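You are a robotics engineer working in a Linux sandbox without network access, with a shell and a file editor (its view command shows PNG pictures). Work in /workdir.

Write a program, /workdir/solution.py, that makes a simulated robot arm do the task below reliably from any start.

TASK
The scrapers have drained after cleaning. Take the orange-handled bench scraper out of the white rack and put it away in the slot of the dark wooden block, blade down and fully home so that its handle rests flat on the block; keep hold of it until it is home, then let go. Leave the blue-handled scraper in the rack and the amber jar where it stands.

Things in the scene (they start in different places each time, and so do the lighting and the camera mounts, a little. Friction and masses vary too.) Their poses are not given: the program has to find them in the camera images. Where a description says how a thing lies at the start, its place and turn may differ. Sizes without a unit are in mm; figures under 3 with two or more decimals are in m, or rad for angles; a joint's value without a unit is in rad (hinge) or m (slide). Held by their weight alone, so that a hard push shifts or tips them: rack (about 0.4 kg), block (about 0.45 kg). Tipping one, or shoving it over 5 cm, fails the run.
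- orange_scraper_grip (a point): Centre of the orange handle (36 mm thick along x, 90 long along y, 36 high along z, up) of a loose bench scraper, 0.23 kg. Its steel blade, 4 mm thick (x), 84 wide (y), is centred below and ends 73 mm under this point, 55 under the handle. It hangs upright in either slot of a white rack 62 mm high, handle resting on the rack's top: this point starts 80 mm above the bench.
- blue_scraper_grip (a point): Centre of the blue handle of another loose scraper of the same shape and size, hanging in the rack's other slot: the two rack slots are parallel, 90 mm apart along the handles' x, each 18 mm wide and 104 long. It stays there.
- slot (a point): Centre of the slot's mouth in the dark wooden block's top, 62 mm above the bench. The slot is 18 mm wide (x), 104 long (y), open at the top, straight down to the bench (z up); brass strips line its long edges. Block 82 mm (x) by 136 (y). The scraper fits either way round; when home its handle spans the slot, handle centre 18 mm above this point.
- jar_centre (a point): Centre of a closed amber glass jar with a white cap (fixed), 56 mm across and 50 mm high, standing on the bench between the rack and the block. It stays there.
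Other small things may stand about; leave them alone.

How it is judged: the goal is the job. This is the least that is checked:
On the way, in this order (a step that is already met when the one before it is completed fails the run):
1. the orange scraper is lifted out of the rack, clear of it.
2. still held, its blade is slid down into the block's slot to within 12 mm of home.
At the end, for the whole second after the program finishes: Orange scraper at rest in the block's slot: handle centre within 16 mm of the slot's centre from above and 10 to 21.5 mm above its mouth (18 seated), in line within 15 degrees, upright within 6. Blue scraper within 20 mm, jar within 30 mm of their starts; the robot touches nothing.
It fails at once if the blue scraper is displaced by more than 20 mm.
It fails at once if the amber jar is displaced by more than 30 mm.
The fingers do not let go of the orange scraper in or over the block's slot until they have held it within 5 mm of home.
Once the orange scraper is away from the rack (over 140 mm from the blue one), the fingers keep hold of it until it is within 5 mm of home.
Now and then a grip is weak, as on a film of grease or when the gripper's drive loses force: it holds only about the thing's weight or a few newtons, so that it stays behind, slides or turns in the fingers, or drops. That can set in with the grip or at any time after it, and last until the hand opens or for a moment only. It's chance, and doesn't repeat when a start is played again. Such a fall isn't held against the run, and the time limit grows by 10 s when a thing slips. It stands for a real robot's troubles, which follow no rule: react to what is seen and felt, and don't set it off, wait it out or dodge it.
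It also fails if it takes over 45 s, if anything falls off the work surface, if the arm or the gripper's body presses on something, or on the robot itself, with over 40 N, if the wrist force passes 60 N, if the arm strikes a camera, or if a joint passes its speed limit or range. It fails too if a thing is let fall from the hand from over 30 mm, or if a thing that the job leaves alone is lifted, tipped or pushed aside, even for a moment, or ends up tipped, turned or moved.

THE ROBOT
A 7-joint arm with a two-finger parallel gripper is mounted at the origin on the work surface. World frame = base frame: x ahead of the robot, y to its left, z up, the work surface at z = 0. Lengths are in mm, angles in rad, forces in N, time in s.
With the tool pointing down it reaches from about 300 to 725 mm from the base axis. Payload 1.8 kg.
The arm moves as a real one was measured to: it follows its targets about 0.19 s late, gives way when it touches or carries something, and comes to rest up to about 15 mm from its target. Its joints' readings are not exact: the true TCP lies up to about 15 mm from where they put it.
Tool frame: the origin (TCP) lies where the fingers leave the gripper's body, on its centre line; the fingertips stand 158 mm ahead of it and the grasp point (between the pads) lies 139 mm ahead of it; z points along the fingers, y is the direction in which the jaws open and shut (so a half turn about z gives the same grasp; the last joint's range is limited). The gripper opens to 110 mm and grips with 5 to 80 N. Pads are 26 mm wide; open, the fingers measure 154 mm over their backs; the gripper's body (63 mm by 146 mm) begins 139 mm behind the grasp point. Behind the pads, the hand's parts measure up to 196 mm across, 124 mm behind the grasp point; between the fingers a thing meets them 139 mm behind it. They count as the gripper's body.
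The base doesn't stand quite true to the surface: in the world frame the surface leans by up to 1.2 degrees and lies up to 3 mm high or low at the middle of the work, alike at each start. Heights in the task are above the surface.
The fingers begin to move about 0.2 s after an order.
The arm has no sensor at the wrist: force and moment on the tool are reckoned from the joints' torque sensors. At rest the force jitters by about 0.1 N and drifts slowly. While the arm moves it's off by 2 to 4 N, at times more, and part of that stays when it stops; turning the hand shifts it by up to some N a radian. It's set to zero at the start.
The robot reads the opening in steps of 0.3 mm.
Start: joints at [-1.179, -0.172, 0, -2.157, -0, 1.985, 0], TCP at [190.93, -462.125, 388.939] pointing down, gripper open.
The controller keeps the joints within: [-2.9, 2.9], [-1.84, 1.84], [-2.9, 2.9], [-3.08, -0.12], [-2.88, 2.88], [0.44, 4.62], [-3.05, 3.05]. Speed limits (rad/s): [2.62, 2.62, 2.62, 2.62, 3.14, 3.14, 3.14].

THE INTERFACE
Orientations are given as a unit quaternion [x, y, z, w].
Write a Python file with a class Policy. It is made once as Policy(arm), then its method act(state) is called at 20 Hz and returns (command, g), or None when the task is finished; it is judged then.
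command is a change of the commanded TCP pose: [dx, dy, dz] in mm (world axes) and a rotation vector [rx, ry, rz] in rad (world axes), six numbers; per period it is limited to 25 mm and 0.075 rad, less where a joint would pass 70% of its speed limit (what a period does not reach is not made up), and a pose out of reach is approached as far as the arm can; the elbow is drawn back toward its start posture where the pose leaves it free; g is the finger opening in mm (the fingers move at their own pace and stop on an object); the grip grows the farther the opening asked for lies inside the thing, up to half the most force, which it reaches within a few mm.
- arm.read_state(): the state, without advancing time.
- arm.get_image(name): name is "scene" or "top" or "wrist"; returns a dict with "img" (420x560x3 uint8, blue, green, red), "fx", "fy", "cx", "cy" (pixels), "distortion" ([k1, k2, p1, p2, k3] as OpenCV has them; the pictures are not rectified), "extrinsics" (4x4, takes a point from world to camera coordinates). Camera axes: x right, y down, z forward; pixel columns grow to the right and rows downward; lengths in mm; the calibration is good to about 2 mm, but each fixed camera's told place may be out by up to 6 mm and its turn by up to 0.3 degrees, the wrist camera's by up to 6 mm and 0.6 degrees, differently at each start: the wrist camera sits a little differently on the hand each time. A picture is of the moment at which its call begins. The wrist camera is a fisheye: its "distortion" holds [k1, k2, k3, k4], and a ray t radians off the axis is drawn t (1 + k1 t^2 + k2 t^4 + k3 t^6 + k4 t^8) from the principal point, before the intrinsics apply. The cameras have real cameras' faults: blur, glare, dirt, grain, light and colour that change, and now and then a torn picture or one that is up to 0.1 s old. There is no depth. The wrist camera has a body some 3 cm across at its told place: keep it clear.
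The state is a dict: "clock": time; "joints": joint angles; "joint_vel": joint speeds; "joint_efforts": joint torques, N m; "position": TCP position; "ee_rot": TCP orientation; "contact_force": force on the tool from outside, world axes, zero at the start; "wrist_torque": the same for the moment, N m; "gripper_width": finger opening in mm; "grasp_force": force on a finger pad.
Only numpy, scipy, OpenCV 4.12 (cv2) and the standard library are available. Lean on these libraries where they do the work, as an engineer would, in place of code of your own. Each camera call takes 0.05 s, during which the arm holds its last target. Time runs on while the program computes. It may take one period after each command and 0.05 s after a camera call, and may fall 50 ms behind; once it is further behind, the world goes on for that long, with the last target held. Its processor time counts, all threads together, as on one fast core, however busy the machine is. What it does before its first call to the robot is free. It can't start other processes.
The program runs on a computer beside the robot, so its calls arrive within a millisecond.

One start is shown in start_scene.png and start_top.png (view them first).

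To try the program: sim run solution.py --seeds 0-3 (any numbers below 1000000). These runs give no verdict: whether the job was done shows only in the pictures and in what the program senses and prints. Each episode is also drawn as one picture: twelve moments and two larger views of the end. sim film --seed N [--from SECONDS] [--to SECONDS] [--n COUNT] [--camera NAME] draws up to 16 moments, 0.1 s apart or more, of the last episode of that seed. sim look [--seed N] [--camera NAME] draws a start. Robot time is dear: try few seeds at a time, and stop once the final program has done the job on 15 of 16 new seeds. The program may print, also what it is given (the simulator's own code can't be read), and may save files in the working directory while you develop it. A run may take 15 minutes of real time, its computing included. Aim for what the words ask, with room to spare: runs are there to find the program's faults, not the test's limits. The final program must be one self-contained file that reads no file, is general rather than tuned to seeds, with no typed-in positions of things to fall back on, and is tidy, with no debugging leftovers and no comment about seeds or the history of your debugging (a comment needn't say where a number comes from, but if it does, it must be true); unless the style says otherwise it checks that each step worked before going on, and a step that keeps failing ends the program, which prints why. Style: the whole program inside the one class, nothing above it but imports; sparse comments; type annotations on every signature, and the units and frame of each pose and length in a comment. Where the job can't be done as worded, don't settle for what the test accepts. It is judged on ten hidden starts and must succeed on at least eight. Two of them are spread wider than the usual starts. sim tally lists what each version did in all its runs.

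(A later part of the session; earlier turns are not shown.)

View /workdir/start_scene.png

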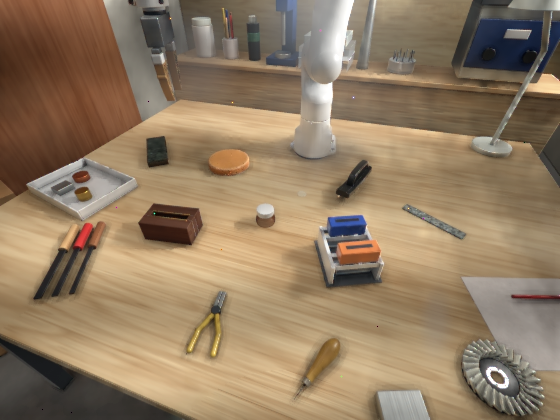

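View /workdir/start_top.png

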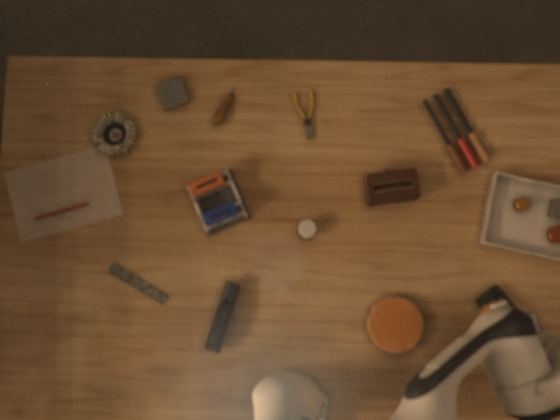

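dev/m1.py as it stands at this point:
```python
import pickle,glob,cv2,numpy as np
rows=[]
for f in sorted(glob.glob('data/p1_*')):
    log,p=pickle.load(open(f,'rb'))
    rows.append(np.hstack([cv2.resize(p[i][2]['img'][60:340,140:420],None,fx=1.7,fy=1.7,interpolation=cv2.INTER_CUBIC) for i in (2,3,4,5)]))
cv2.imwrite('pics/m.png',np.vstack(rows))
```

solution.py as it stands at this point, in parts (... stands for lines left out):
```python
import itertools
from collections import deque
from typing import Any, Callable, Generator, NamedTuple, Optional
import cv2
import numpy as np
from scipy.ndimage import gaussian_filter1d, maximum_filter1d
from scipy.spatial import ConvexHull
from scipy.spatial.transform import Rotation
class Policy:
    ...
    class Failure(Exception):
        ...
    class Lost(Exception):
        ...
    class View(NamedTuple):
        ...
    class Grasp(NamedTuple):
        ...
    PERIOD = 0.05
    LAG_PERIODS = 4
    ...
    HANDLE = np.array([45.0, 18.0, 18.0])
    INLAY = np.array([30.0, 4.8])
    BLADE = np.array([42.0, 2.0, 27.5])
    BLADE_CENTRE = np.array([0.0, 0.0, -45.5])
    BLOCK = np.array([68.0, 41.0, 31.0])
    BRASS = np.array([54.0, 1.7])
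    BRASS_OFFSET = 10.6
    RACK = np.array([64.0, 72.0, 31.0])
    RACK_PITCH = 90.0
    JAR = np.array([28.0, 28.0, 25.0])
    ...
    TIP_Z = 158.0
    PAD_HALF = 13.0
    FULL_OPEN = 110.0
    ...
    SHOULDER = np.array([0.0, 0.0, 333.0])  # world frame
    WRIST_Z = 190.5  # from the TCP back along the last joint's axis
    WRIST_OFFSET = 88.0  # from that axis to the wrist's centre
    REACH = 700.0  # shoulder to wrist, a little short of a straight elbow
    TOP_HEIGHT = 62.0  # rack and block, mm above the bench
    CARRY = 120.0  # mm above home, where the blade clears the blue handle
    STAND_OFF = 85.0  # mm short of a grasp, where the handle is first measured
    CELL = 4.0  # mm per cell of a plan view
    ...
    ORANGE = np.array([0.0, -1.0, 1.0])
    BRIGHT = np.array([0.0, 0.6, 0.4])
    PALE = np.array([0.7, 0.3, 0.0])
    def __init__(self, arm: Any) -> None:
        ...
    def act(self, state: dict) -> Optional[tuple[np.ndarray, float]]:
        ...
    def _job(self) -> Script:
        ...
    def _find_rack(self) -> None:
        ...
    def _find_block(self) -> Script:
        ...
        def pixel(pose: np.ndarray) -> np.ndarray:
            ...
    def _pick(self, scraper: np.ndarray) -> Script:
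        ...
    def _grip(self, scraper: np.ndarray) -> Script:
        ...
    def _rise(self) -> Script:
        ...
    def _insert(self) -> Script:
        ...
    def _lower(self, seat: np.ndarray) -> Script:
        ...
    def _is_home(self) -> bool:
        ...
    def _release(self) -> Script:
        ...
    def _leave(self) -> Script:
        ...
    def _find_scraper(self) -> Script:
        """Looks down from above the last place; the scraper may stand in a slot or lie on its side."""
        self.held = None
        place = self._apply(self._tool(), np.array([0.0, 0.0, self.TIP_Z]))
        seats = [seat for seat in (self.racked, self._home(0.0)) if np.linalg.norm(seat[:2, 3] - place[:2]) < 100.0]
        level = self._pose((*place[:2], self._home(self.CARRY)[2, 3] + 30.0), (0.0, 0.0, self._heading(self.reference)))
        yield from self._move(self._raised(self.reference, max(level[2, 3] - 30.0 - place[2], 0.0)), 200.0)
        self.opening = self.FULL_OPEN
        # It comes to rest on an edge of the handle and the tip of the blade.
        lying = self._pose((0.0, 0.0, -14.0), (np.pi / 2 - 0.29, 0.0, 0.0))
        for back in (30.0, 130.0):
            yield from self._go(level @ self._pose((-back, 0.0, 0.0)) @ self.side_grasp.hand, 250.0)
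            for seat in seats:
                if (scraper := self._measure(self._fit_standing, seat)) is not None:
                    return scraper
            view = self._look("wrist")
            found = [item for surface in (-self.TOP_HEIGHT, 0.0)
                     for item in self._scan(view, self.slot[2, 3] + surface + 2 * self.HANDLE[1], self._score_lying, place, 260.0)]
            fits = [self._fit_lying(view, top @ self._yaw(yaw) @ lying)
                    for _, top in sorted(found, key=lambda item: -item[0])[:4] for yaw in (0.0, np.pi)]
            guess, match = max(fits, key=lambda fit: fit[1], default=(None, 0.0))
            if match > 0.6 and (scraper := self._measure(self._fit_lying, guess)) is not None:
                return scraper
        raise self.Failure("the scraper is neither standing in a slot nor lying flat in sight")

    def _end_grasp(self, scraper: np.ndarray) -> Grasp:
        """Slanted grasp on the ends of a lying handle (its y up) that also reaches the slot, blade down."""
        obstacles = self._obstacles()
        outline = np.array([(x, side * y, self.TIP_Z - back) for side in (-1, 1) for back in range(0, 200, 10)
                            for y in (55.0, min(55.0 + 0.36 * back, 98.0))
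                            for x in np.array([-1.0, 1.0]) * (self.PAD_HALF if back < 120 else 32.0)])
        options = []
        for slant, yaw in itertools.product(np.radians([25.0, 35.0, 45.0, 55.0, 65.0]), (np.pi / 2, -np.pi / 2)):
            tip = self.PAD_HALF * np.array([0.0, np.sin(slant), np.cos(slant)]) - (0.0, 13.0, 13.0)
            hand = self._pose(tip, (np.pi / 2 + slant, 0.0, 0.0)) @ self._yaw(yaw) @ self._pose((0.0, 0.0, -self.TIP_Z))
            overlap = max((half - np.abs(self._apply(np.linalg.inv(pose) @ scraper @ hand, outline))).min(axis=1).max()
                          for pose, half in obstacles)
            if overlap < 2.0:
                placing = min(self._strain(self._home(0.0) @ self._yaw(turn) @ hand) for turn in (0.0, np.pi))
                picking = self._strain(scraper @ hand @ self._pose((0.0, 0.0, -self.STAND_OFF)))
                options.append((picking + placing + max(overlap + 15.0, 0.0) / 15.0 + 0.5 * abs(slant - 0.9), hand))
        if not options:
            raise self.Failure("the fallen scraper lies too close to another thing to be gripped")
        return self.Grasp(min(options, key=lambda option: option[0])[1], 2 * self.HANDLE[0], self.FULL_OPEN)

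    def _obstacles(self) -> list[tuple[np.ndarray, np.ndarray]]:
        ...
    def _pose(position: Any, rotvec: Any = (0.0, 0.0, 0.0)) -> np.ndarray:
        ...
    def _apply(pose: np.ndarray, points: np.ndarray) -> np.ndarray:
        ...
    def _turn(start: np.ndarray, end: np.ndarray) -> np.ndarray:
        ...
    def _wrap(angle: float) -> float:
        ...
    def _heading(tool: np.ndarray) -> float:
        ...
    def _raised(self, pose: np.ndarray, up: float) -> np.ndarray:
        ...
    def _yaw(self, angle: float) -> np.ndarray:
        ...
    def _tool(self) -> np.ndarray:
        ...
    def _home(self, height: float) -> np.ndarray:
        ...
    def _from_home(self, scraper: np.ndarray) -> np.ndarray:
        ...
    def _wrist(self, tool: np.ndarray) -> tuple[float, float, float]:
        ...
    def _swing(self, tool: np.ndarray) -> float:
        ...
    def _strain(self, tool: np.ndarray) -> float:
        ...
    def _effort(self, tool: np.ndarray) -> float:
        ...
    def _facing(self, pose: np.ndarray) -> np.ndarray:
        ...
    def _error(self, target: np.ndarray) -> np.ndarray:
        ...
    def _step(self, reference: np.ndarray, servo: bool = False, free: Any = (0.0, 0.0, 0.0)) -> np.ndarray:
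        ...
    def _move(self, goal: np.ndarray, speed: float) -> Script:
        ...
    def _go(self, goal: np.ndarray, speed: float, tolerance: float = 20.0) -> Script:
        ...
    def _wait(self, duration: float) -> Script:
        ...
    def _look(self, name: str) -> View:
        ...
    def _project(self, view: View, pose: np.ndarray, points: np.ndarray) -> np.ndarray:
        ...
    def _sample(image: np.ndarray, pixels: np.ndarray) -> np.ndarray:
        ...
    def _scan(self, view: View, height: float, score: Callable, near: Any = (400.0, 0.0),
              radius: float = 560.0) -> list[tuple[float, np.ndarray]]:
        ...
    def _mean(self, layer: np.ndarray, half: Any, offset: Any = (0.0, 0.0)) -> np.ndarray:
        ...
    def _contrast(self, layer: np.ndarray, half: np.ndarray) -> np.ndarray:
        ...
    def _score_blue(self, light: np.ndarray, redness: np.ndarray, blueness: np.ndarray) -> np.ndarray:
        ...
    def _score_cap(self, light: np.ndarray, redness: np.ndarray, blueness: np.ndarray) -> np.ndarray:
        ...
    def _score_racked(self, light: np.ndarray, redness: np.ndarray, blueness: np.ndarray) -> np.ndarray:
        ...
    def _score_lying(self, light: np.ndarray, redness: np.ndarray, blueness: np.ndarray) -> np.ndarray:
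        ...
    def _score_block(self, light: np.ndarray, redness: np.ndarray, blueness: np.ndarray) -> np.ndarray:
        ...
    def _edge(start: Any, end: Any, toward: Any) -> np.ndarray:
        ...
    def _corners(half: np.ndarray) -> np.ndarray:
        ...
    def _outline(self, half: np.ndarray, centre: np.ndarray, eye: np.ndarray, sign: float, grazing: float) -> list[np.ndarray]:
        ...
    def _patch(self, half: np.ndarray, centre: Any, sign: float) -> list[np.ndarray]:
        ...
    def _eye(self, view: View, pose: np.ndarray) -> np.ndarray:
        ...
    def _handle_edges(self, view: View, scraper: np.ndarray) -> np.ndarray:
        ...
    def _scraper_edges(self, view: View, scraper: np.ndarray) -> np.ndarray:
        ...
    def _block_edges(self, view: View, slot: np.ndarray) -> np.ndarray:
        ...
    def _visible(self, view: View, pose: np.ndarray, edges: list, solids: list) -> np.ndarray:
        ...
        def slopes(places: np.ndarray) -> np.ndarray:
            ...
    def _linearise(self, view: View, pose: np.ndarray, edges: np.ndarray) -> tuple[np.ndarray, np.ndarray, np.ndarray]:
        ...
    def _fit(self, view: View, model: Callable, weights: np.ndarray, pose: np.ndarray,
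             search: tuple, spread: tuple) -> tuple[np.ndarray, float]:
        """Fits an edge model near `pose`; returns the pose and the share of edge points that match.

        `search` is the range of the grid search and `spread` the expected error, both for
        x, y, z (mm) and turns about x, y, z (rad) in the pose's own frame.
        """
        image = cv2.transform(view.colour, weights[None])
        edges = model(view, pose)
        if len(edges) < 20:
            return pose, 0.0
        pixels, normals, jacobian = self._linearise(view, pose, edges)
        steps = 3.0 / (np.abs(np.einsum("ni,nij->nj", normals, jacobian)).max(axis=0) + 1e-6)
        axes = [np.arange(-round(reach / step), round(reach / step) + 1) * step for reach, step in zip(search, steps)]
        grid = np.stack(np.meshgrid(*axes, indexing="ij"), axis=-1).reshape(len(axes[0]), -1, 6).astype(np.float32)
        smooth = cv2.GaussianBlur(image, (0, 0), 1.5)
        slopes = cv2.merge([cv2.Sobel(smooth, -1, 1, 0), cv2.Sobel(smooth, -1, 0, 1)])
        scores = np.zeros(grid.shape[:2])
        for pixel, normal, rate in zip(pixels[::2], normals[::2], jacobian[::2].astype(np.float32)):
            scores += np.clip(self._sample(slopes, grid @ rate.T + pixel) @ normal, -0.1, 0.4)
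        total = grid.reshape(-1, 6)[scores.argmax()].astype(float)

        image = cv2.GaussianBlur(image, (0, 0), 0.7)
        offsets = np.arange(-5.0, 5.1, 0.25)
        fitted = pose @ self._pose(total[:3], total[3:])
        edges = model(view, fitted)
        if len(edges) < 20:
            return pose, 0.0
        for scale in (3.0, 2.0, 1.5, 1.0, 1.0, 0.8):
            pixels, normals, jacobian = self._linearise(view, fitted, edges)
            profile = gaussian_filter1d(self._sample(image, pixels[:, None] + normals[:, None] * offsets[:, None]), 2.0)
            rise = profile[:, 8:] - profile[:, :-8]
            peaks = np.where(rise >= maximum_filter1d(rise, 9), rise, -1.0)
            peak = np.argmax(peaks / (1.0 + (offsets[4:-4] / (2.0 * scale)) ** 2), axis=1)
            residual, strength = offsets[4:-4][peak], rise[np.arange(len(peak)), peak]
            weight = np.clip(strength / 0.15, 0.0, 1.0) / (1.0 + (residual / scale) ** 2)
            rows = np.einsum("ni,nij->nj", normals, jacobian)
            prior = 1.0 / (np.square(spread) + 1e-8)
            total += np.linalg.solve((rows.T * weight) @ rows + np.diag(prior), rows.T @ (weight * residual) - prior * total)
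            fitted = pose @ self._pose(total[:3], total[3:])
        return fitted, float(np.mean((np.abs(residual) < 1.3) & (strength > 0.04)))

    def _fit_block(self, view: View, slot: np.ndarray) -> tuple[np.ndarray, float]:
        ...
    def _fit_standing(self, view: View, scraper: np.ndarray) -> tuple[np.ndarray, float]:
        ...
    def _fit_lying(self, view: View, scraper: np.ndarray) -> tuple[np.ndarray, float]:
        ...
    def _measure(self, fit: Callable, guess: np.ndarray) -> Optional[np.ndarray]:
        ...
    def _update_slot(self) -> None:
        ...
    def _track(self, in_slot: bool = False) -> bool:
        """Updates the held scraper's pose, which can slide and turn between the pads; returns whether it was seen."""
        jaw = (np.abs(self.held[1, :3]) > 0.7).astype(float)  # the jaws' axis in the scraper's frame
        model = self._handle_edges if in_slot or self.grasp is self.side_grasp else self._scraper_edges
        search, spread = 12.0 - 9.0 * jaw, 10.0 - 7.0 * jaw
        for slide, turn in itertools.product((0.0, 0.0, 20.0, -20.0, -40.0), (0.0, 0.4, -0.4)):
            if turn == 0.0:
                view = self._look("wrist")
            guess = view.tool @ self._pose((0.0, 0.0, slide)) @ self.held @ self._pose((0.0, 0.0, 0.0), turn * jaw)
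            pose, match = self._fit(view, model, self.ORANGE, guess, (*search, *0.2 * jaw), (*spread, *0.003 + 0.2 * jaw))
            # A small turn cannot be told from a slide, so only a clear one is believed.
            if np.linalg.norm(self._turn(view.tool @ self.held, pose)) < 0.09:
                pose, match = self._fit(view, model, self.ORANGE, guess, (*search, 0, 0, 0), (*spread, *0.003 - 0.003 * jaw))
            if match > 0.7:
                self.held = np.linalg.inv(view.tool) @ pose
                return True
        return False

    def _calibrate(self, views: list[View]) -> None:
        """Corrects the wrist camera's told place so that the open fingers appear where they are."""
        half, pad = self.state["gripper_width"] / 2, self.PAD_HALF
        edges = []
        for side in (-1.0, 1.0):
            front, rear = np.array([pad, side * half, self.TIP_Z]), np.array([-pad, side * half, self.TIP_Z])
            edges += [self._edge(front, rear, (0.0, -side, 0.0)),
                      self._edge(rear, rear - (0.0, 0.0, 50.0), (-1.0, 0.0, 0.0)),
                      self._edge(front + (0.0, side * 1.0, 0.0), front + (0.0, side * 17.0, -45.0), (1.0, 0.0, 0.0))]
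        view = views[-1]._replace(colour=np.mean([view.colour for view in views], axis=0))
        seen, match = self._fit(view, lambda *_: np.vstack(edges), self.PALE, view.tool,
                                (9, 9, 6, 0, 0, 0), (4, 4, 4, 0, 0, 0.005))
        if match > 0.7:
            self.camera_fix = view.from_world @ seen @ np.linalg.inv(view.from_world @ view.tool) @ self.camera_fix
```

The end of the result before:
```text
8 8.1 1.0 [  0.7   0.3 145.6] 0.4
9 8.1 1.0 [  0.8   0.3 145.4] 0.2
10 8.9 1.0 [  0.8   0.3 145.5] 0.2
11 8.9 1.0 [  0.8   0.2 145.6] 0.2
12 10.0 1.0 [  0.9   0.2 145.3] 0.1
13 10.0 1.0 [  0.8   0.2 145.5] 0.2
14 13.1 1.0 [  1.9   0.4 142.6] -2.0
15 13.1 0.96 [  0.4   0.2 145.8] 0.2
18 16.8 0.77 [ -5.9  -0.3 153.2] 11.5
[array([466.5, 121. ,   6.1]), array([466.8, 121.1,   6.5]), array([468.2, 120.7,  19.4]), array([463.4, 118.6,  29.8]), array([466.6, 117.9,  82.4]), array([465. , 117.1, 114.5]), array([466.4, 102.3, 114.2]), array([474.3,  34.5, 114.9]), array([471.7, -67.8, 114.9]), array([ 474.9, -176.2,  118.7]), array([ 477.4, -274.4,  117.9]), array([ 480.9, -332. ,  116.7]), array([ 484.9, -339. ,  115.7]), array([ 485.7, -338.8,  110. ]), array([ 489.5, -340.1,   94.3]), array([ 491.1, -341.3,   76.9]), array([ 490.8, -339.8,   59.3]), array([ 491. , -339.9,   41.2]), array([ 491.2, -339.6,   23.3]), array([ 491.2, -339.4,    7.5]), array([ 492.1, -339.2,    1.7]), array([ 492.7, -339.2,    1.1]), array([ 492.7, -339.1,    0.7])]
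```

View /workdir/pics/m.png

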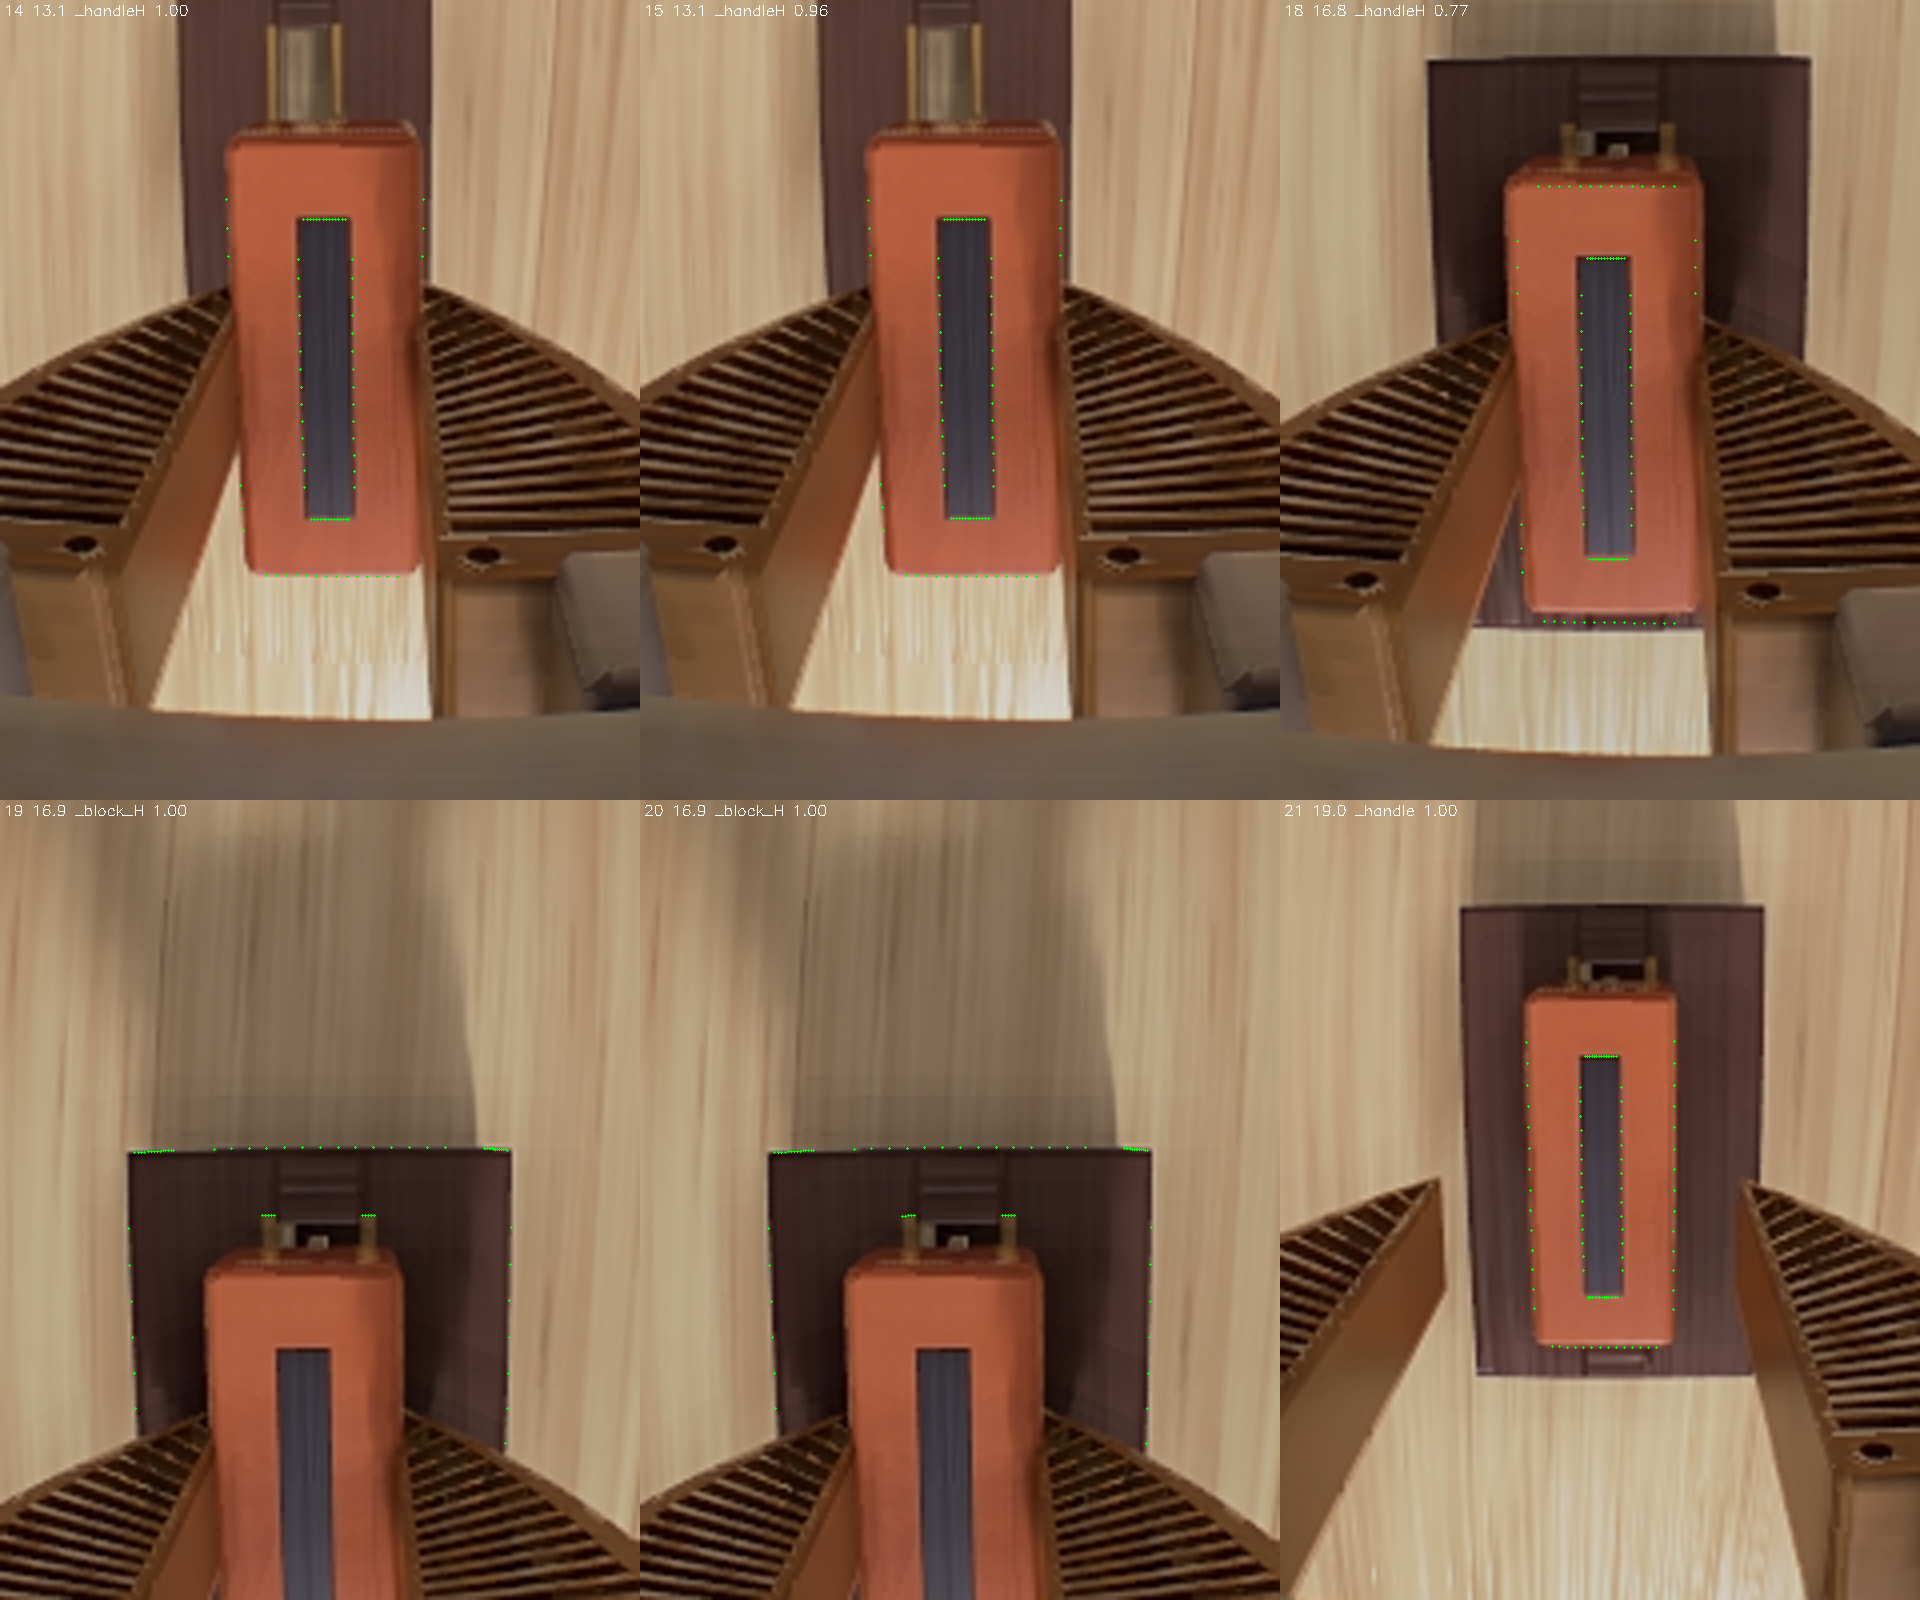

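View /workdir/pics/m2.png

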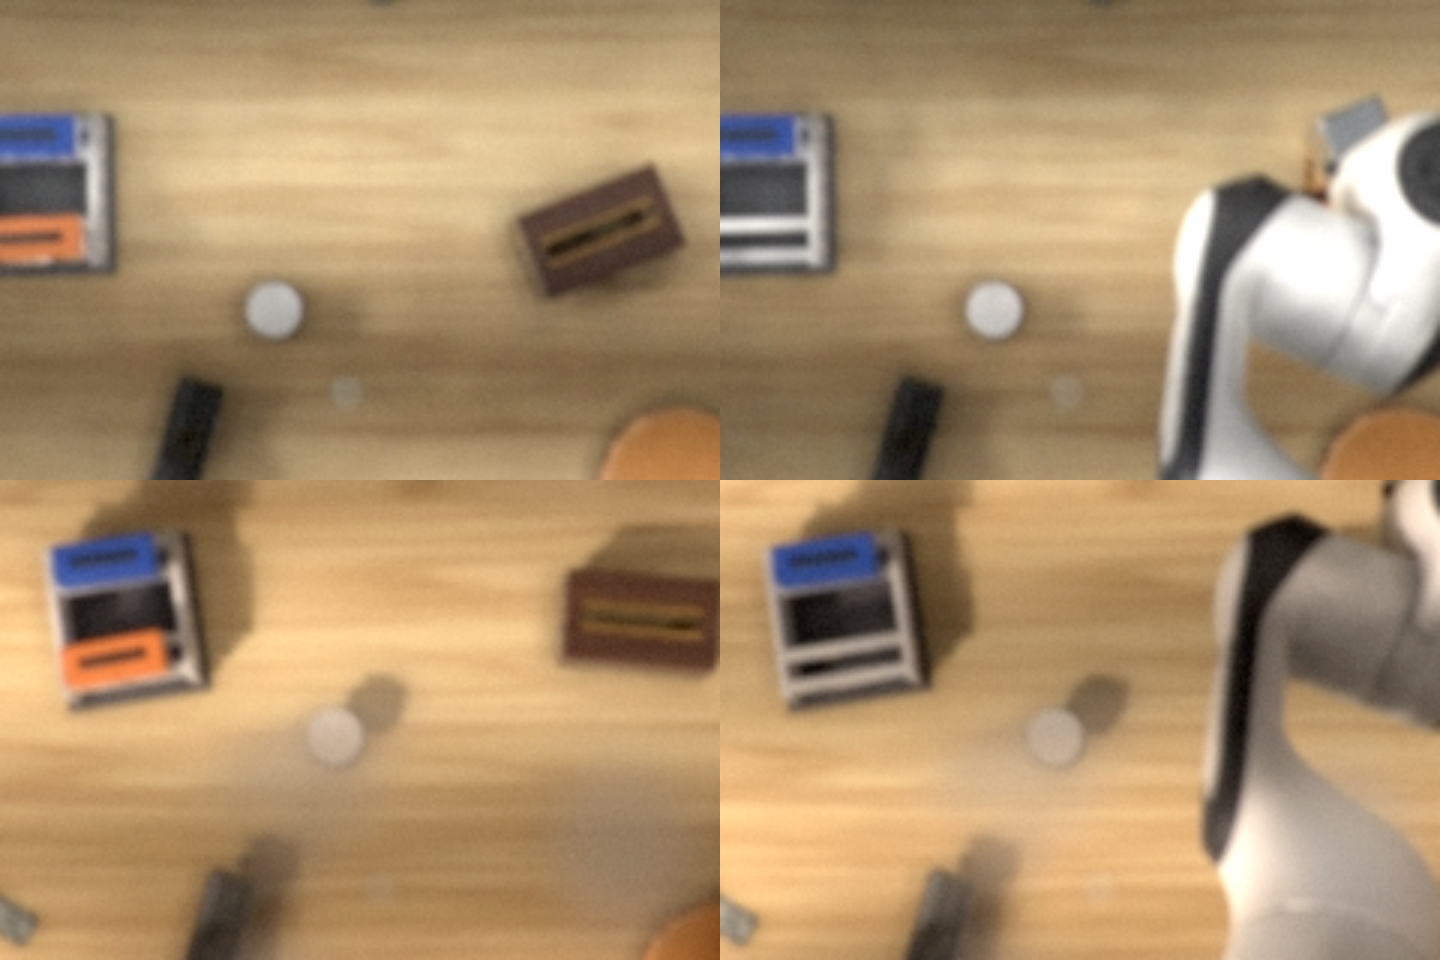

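```bash
cd /workdir; python3 - <<'E'
s=open('solution.py').read()
def rep(a,b):
    global s
    assert s.count(a)==1,(s.count(a),a)
    s=s.replace(a,b)
a=s.index("        search, spread = 12.0 - 9.0 * jaw");b=s.index("    def _calibrate(")
s=s[:a]+'''        best, best_match = None, 0.7
        for slide in (0.0, 0.0, 20.0, -20.0, -40.0):
            view = self._look("wrist")
            guess = view.tool @ self._pose((0.0, 0.0, slide)) @ self.held
            # A turn looks much like a slide, so it is believed only if it fits clearly better than none.
            for turn, freedom in ((0.0, 0.0), (0.0, 0.1), (0.2, 0.1), (-0.2, 0.1), (0.4, 0.1), (-0.4, 0.1)):
                search = np.r_[12.0 - 9.0 * jaw, freedom * jaw]
                spread = np.r_[10.0 - 7.0 * jaw, np.where(jaw, 2.0 * freedom, 0.003)]
                pose, match = self._fit(view, model, self.ORANGE, guess @ self._pose(np.zeros(3), turn * jaw), search, spread)
                if match > best_match + 0.04:
                    best, best_match = np.linalg.inv(view.tool) @ pose, match
                if best_match > 0.93:
                    break
            if best_match > 0.85:
                break
        if best is not None:
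            self.held = best
        return best is not None

'''+s[b:]
rep("search: tuple, spread: tuple)","search: Any, spread: Any)")
rep("lying flat in sight","lying on its side in sight")
rep('''            found = [item for surface in (-self.TOP_HEIGHT, 0.0)
                     for item in self._scan(view, self.slot[2, 3] + surface + 2 * self.HANDLE[1], self._score_lying, place, 260.0)]
''','''            found = [item for surface in (self.slot[2, 3] - self.TOP_HEIGHT, self.slot[2, 3])
                     for item in self._scan(view, surface + 2 * self.HANDLE[1], self._score_lying, place, 260.0)]
''')
rep('''        outline = np.array([(x, side * y''','''        # Points on the open fingers and the gripper's body, tool frame.
        outline = np.array([(x, side * y''')
open('solution.py','w').write(s)
E
cat > dev/tk.py <<'E'
exec(open('dev/rp.py').read().split("for f in")[0])
from scipy.spatial.transform import Rotation as R
res={}
for f in sorted(glob.glob('data/r_*'))+['old/r_1799220956983.pkl','old/r_1799220945166.pkl']:
    L,F,V=pickle.load(open(f,'rb'));H=[x for x in F if x[1] in('_handleH','_scrapeH')];seen=set()
    if f.startswith('old'): H=[x for x in H if x[0]>15]
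    h0=H[3][7]
    for x in H:
        if x[2] in seen: continue
        seen.add(x[2]);_,a.st,a.c,fw=V[x[2]];p=Policy(a);p.camera_fix=fw@np.linalg.inv(a.c['extrinsics']);jaw=(abs(h0[1,:3])>.7)*1.
        if f.startswith('old'): p.grasp=p.Grasp(None,90,110)
        for sl,tu in((0,0),(-15,0),(25,0),(0,.08),(0,-.08),(0,.2),(-8,-.25)):
            p.held=p._pose((0,0,sl))@h0@p._pose((0,0,0),tu*jaw);t=time.time();ok=p._track(x[1]=='_handleH');d=np.linalg.inv(h0)@p.held
            res.setdefault((f[:3],sl,tu),[]).append((ok,abs(d[:3,3]).max(),np.degrees(R.from_matrix(d[:3,:3]).magnitude()),time.time()-t))
for k,v in res.items(): v=np.array(v);print(k,len(v),'ok',v[:,0].mean(),'mm',np.percentile(v[:,1],[50,90,100]),'deg',np.percentile(v[:,2],[50,90,100]),'s %.2f'%v[:,3].max())
E
python3 dev/tk.py
```

```text
('dat', 0, 0) 40 ok 1.0 mm [0.3 1.7 2.4] deg [0.  0.1 5.4] s 0.14
('dat', -15, 0) 40 ok 1.0 mm [0.3 1.2 3.2] deg [0.  0.1 3.9] s 0.15
('dat', 25, 0) 40 ok 1.0 mm [0.5 1.1 2.7] deg [0.  0.  0.1] s 0.15
('dat', 0, 0.08) 40 ok 1.0 mm [5.2 5.8 7.2] deg [4.6 4.6 4.6] s 0.08
('dat', 0, -0.08) 40 ok 1.0 mm [6.1 6.7 8.2] deg [4.6 4.6 4.9] s 0.04
('dat', 0, 0.2) 40 ok 1.0 mm [1.1 3.5 9.1] deg [ 0.9  2.9 19.9] s 0.06
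('dat', -8, -0.25) 40 ok 1.0 mm [2.1 4.  4.5] deg [2.4 3.4 4.3] s 0.09
('old', 0, 0) 11 ok 1.0 mm [1.4 2.1 2.1] deg [0.  1.4 1.5] s 0.53
('old', -15, 0) 11 ok 1.0 mm [1.3 1.9 1.9] deg [0.  1.6 1.6] s 0.52
('old', 25, 0) 11 ok 1.0 mm [0.4 2.1 2.2] deg [0.  1.3 2.3] s 0.54
('old', 0, 0.08) 11 ok 1.0 mm [1.  1.8 1.9] deg [1.2 2.4 4.6] s 0.52
('old', 0, -0.08) 11 ok 1.0 mm [0.5 1.8 1.8] deg [1.4 4.6 4.6] s 0.12
('old', 0, 0.2) 11 ok 1.0 mm [1.4 1.8 1.8] deg [0.7 1.4 1.9] s 0.55
('old', -8, -0.25) 11 ok 1.0 mm [0.5 1.4 1.9] deg [2.2 3.3 3.7] s 0.11
```

```bash
cd /workdir; python3 - <<'E'
s=open('solution.py').read()
a=s.index("            # A turn looks much like a slide");b=s.index("                if best_match > 0.93")
s=s[:a]+'''            # A small turn is hard to see, so the handle is taken as unturned unless it has clearly shifted.
            for turn, freedom in ((0.0, 0.0), (0.0, 0.1), (0.2, 0.1), (-0.2, 0.1), (0.4, 0.1), (-0.4, 0.1)):
                search = np.r_[12.0 - 9.0 * jaw, freedom * jaw]
                spread = np.r_[10.0 - 7.0 * jaw, np.where(jaw, 2.0 * freedom, 0.003)]
                pose, match = self._fit(view, model, self.ORANGE, guess @ self._pose(np.zeros(3), turn * jaw), search, spread)
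                pose = np.linalg.inv(view.tool) @ pose
                if freedom == 0.0 and np.linalg.norm((pose - self.held)[:3, 3]) > 4.0:
                    match -= 0.1
                if match > best_match + 0.04:
                    best, best_match = pose, match
'''+s[b:]
open('solution.py','w').write(s)
E
python3 dev/tk.py | head -7; sim run solution.py --seeds 1000-1007 | grep -v "printed"
```

```text
('dat', 0, 0) 40 ok 1.0 mm [0.3 1.7 2.4] deg [0.  0.1 5.4] s 0.09
('dat', -15, 0) 40 ok 1.0 mm [1.3 2.7 4. ] deg [1.2 2.4 3.9] s 0.09
('dat', 25, 0) 40 ok 1.0 mm [1.2 4.1 6.1] deg [ 0.8  4.1 10.5] s 0.08
('dat', 0, 0.08) 40 ok 1.0 mm [0.9 1.9 2.8] deg [0.7 2.2 4.6] s 0.05
('dat', 0, -0.08) 40 ok 1.0 mm [ 0.9  2.3 10.2] deg [ 0.8  2.7 23.7] s 0.05
('dat', 0, 0.2) 40 ok 1.0 mm [1.1 3.5 9.1] deg [ 0.9  2.9 19.9] s 0.05
('dat', -8, -0.25) 40 ok 1.0 mm [2.1 4.  4.5] deg [2.4 3.4 4.3] s 0.07
seed 1000: ran (20.61 s, 0.36 s of it while the program computed)
  peaks (forces smoothed over 0.04 s; joint_speed as a share of its limit): {'wrist_N': 6.51, 'joint_speed': 0.49}
    Done: the handle is seen 4.6 mm along, 3.9 mm across and 1.3 mm up from home.
seed 1001: ran (20.4 s, 0.5 s of it while the program computed)
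  peaks (forces smoothed over 0.04 s; joint_speed as a share of its limit): {'wrist_N': 6.9, 'joint_speed': 0.42}
    Done: the handle is seen 4.2 mm along, 0.8 mm across and 2.7 mm up from home.
seed 1002: ran (20.6 s, 0.3 s of it while the program computed)
  peaks (forces smoothed over 0.04 s; joint_speed as a share of its limit): {'wrist_N': 7.41, 'joint_speed': 0.59}
    Done: the handle is seen 2.4 mm along, 3.8 mm across and 2.5 mm up from home.
seed 1003: ran (20.31 s, 0.31 s of it while the program computed)
  peaks (forces smoothed over 0.04 s; joint_speed as a share of its limit): {'wrist_N': 5.36, 'joint_speed': 0.39}
    Done: the handle is seen 4.8 mm along, 3.3 mm across and 0.6 mm up from home.
seed 1004: ran (20.32 s, 0.47 s of it while the program computed)
  peaks (forces smoothed over 0.04 s; joint_speed as a share of its limit): {'wrist_N': 6.88, 'joint_speed': 0.35}
    Done: the handle is seen 3.6 mm along, -1.3 mm across and -0.1 mm up from home.
seed 1005: ran (21.82 s, 0.52 s of it while the program computed)
  peaks (forces smoothed over 0.04 s; joint_speed as a share of its limit): {'wrist_N': 5.81, 'joint_speed': 0.42}
    Done: the handle is seen 5.4 mm along, 2.3 mm across and -0.2 mm up from home.
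seed 1006: ran (20.5 s, 0.55 s of it while the program computed)
  peaks (forces smoothed over 0.04 s; joint_speed as a share of its limit): {'wrist_N': 6.33, 'joint_speed': 0.55}
    Done: the handle is seen 5.5 mm along, 2.7 mm across and 1.6 mm up from home.
seed 1007: ran (20.74 s, 0.44 s of it while the program computed)
  peaks (forces smoothed over 0.04 s; joint_speed as a share of its limit): {'wrist_N': 6.95, 'joint_speed': 0.39}
    Done: the handle is seen 4.0 mm along, 2.6 mm across and 0.6 mm up from home.
seed 1000 drawn, picture: /workdir/pics/film_50_1000.png
seed 1001 drawn, picture: /workdir/pics/film_50_1001.png
seed 1002 drawn, picture: /workdir/pics/film_50_1002.png
seed 1003 drawn, picture: /workdir/pics/film_50_1003.png
seed 1004 drawn, picture: /workdir/pics/film_50_1004.png
seed 1005 drawn, picture: /workdir/pics/film_50_1005.png
seed 1006 drawn, picture: /workdir/pics/film_50_1006.png
seed 1007 drawn, picture: /workdir/pics/film_50_1007.png
8 run
```

```bash
cd /workdir; sim run solution.py --seeds 1008-1015 | grep -v "printed\|drawn"; python3 - <<'E'
import cv2,glob,numpy as np
o=[]
for s in range(1000,1016):
    im=cv2.imread(glob.glob('pics/film_*_%d.png'%s)[0]);t=np.hstack([im[770:990,200:400],cv2.resize(im[525:635,950:1150],(400,220))[:,:]]);cv2.putText(t,str(s),(3,15),0,.5,(255,255,255));o.append(t)
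o+=[o[0]*0]*2
cv2.imwrite('pics/m.png',np.vstack([np.hstack(o[i:i+3]) for i in range(0,18,3)]))
E
```

View /workdir/pics/m.png

```text
seed 1008: ran (21.03 s, 0.48 s of it while the program computed)
  peaks (forces smoothed over 0.04 s; joint_speed as a share of its limit): {'wrist_N': 8.33, 'joint_speed': 0.39}
    Done: the handle is seen 5.7 mm along, 2.0 mm across and 2.7 mm up from home.
seed 1009: ran (20.85 s, 0.3 s of it while the program computed)
  peaks (forces smoothed over 0.04 s; joint_speed as a share of its limit): {'wrist_N': 5.41, 'joint_speed': 0.37}
    Done: the handle is seen 2.3 mm along, 1.8 mm across and 1.4 mm up from home.
seed 1010: ran (29.85 s, 0.4 s of it while the program computed)
  peaks (forces smoothed over 0.04 s; joint_speed as a share of its limit): {'wrist_N': 6.13, 'joint_speed': 0.27}
    Looking for the scraper again: the grip was weak.
    Done: the handle is seen 6.4 mm along, 0.1 mm across and -0.1 mm up from home.
seed 1011: ran (21.14 s, 0.24 s of it while the program computed)
  peaks (forces smoothed over 0.04 s; joint_speed as a share of its limit): {'wrist_N': 5.83, 'joint_speed': 0.47}
    Done: the handle is seen 3.8 mm along, 2.5 mm across and -1.3 mm up from home.
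seed 1012: ran (20.45 s, 0.35 s of it while the program computed)
  peaks (forces smoothed over 0.04 s; joint_speed as a share of its limit): {'wrist_N': 6.49, 'joint_speed': 0.44}
    Done: the handle is seen 4.3 mm along, 4.5 mm across and 1.7 mm up from home.
seed 1013: ran (19.88 s, 0.28 s of it while the program computed)
  peaks (forces smoothed over 0.04 s; joint_speed as a share of its limit): {'wrist_N': 6.4, 'joint_speed': 0.42}
    Done: the handle is seen 4.8 mm along, -1.6 mm across and 0.8 mm up from home.
seed 1014: ran (20.07 s, 0.37 s of it while the program computed)
  peaks (forces smoothed over 0.04 s; joint_speed as a share of its limit): {'wrist_N': 6.12, 'joint_speed': 0.42}
    Done: the handle is seen 5.5 mm along, 2.6 mm across and 1.6 mm up from home.
seed 1015: ran (20.14 s, 0.29 s of it while the program computed)
  peaks (forces smoothed over 0.04 s; joint_speed as a share of its limit): {'wrist_N': 6.38, 'joint_speed': 0.39}
    Done: the handle is seen 4.1 mm along, 2.7 mm across and 2.2 mm up from home.
8 run
```

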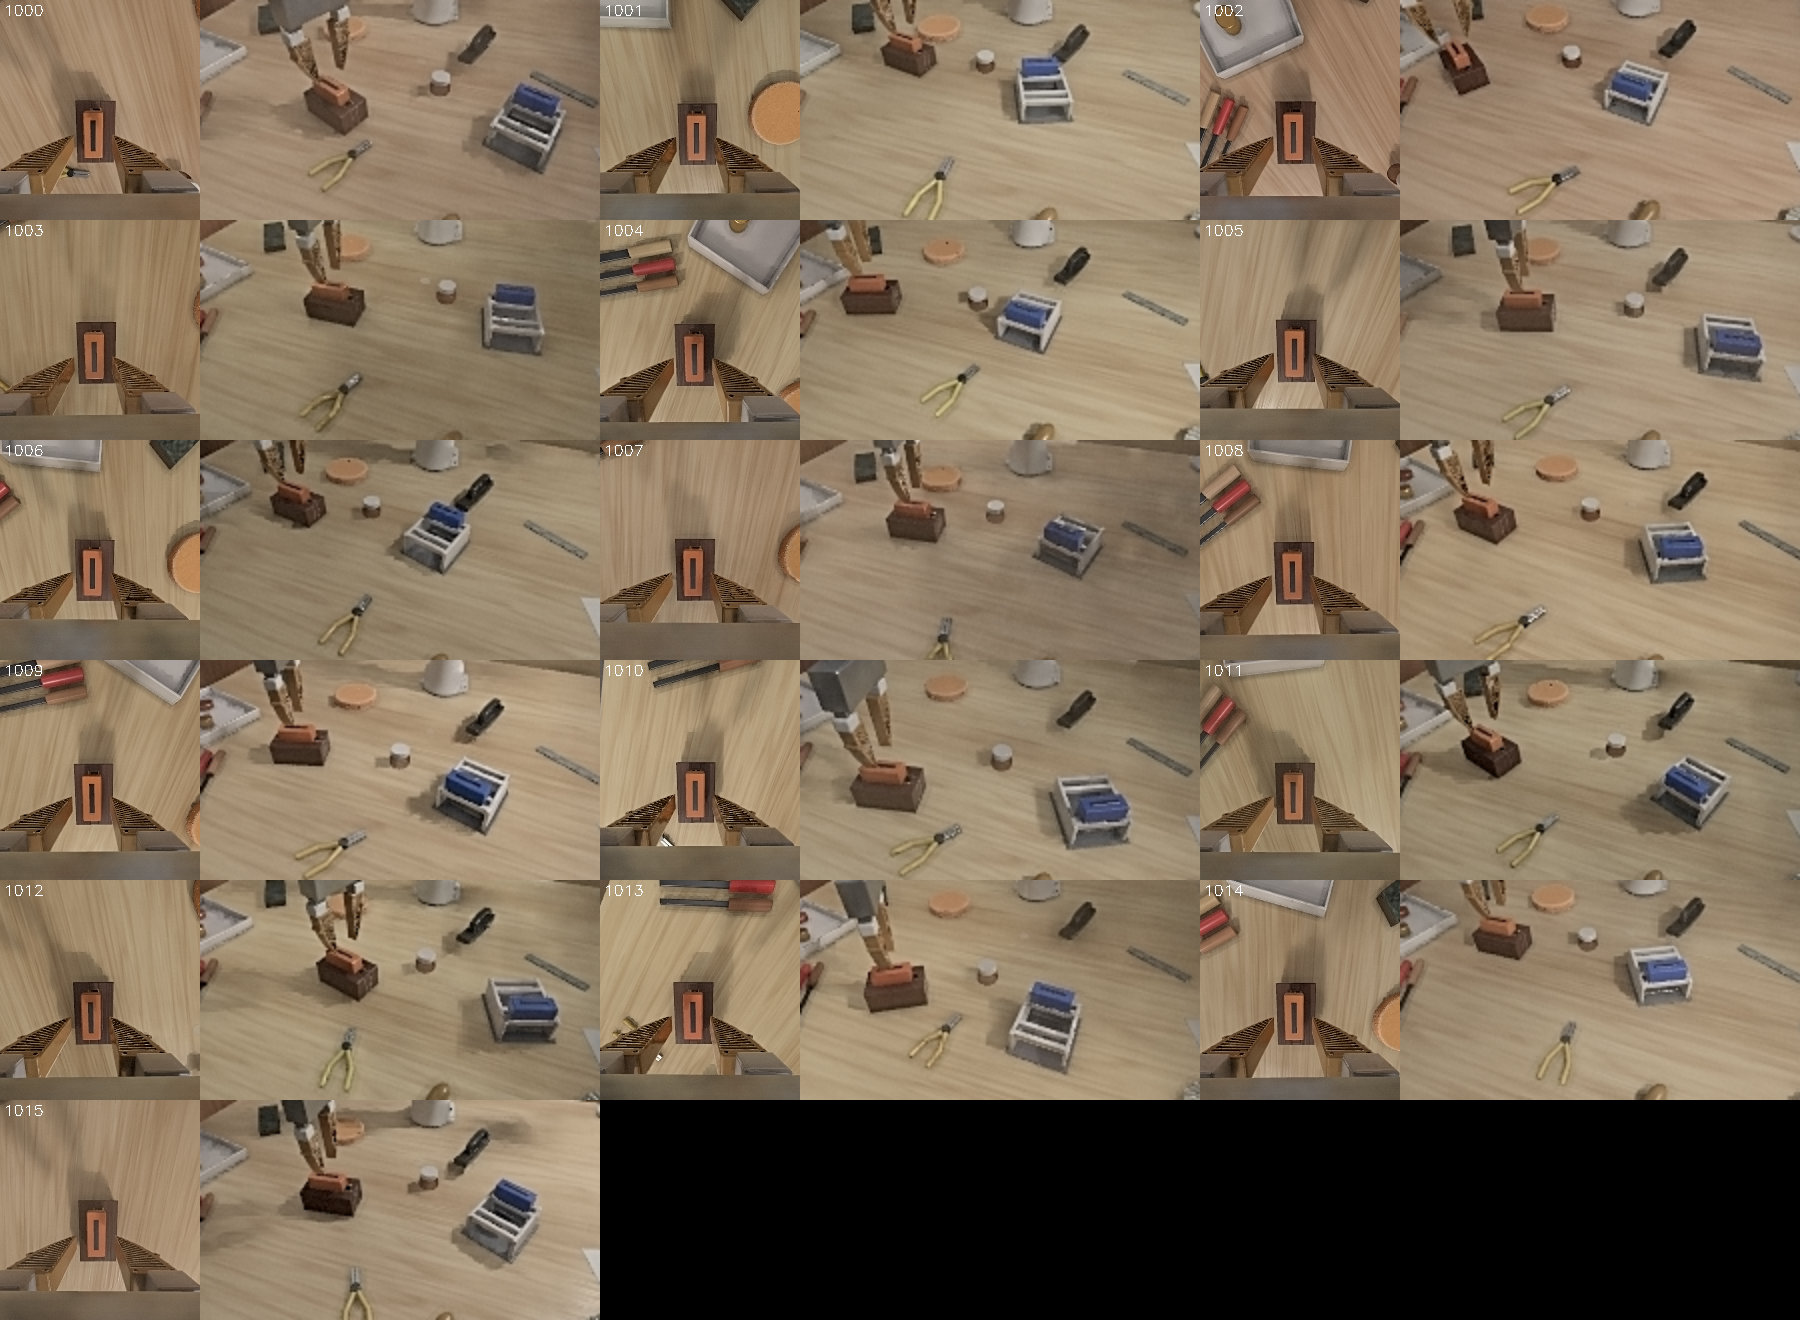

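```bash
cd /workdir; sim film --seed 1010 --from 8 --to 15.5 --n 16 --camera wrist; cp $(ls -t pics/*.png | head -1) pics/m.png; sim tally; grep -n "open(\|pickle\|seed" solution.py; wc -l solution.py
```

View /workdir/pics/m.png

```text
picture: /workdir/pics/part_0_1010.png
versions 1-2: 9 runs
version 3, dev/run.py: 2 runs, on seeds 3-4; peak wrist force 6 N, highest fall 0 mm, largest shift of a thing to be left alone 0 mm
version 4, dev/run.py: 8 runs, on seeds 6-13; peak wrist force 9 N, highest fall 1 mm, largest shift of a thing to be left alone 2 mm
version 5, dev/run.py: 2 runs, on seeds 6-7; peak wrist force 3 N, highest fall 58 mm, largest shift of a thing to be left alone 0 mm
version 6, dev/run.py: 4 runs, on seeds 10-13; peak wrist force 9 N, highest fall 0 mm, largest shift of a thing to be left alone 0 mm
version 7, dev/run.py: 2 runs, on seeds 6-7; peak wrist force 12 N, highest fall 88 mm, largest shift of a thing to be left alone 18 mm
version 8, dev/run.py: 2 runs, on seeds 6-7; peak wrist force 6 N, highest fall 77 mm, largest shift of a thing to be left alone 26 mm
version 9, dev/run.py: 1 runs, on seeds 14; peak wrist force 8 N, highest fall 0 mm, largest shift of a thing to be left alone 0 mm
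version 10, dev/run.py: 1 runs, on seeds 15; peak wrist force 9 N, highest fall 36 mm, largest shift of a thing to be left alone 0 mm
version 11, dev/run.py: 1 runs, on seeds 16; peak wrist force 7 N, highest fall 38 mm, largest shift of a thing to be left alone 0 mm
version 12, dev/run.py: 2 runs, on seeds 17-18; peak wrist force 6 N, highest fall 77 mm, largest shift of a thing to be left alone 0 mm
version 13, dev/run.py: 8 runs, on seeds 20-27; peak wrist force 8 N, highest fall 0 mm, largest shift of a thing to be left alone 0 mm
version 14, solution.py as it stands: 16 runs, on seeds 1000-1015; peak wrist force 8 N, highest fall 0 mm, largest shift of a thing to be left alone 0 mm
752 solution.py
```

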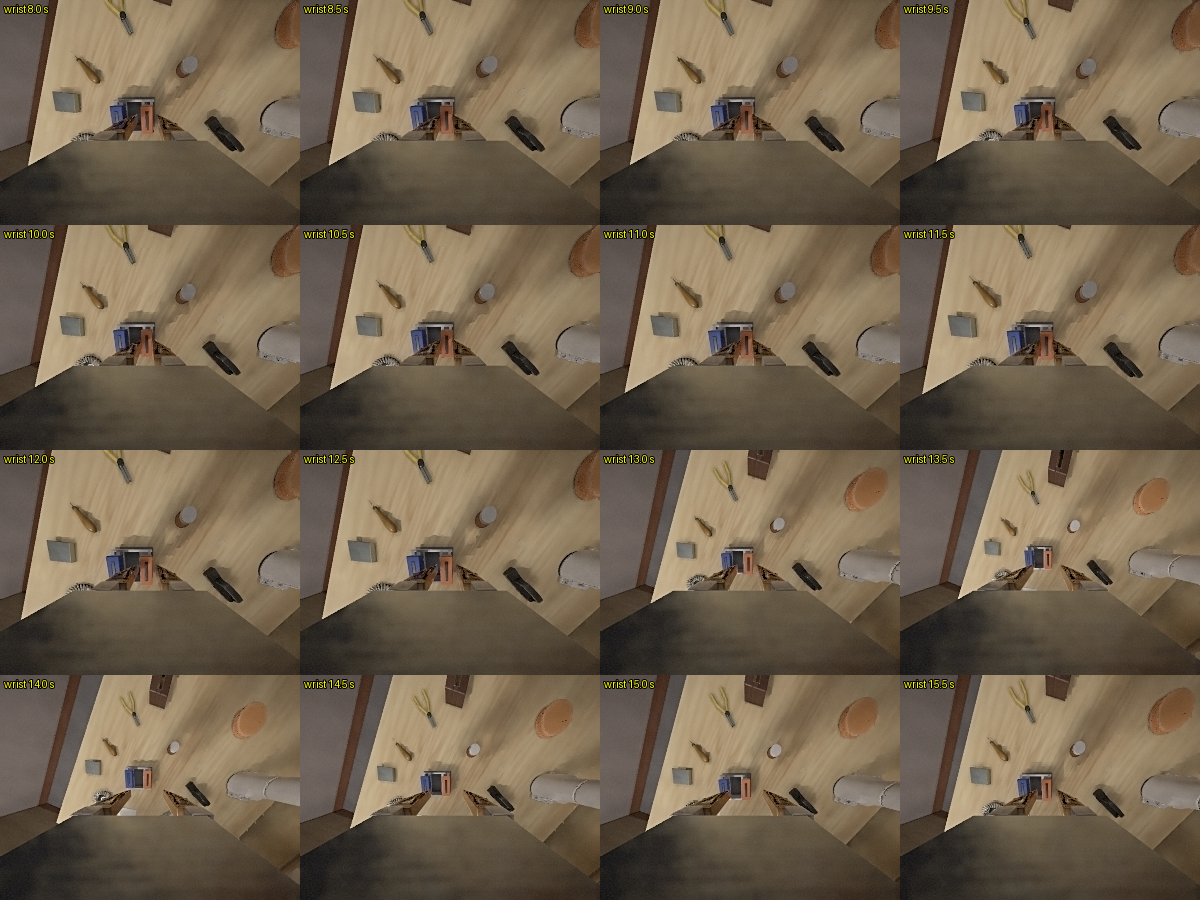

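```bash
cd /workdir; python3 - <<'E'
import cv2,numpy as np
o=[]
for f in ('film_29_7','film_29_6','film_27_7'):
    im=cv2.imread('pics/%s.png'%f)
    o.append(np.hstack([cv2.resize(im[225*(k//4)+105:225*(k//4)+185,300*(k%4)+90:300*(k%4)+210],None,fx=3.2,fy=3.2,interpolation=cv2.INTER_CUBIC) for k in (0,3,4,5,11)]))
cv2.imwrite('pics/m.png',np.vstack(o))
E
```

View /workdir/pics/m.png

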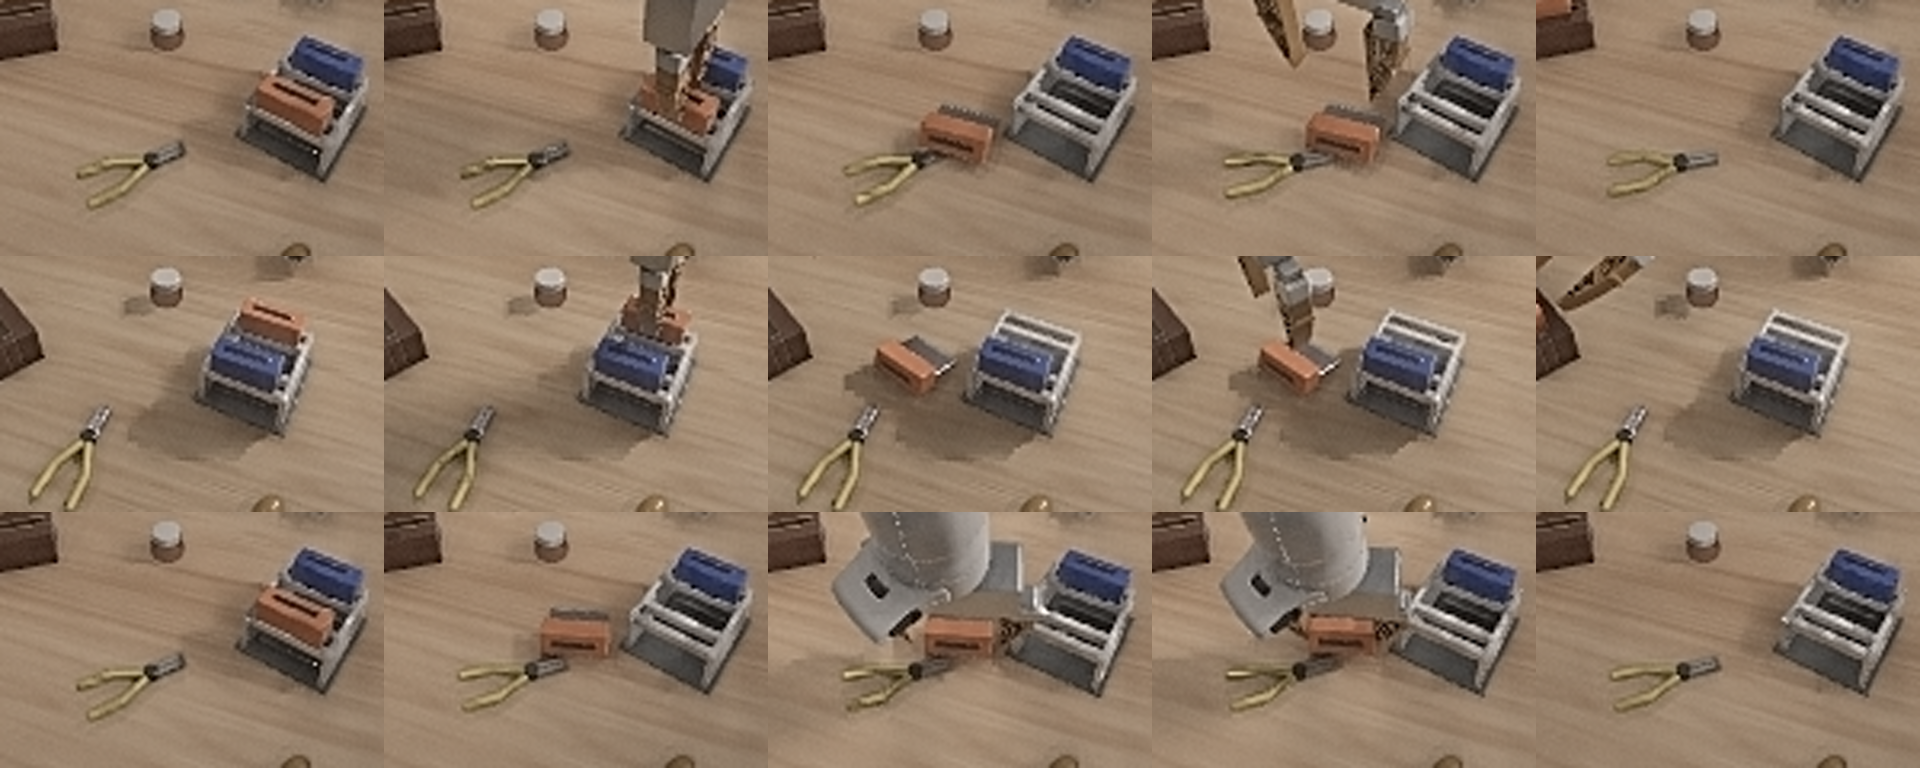

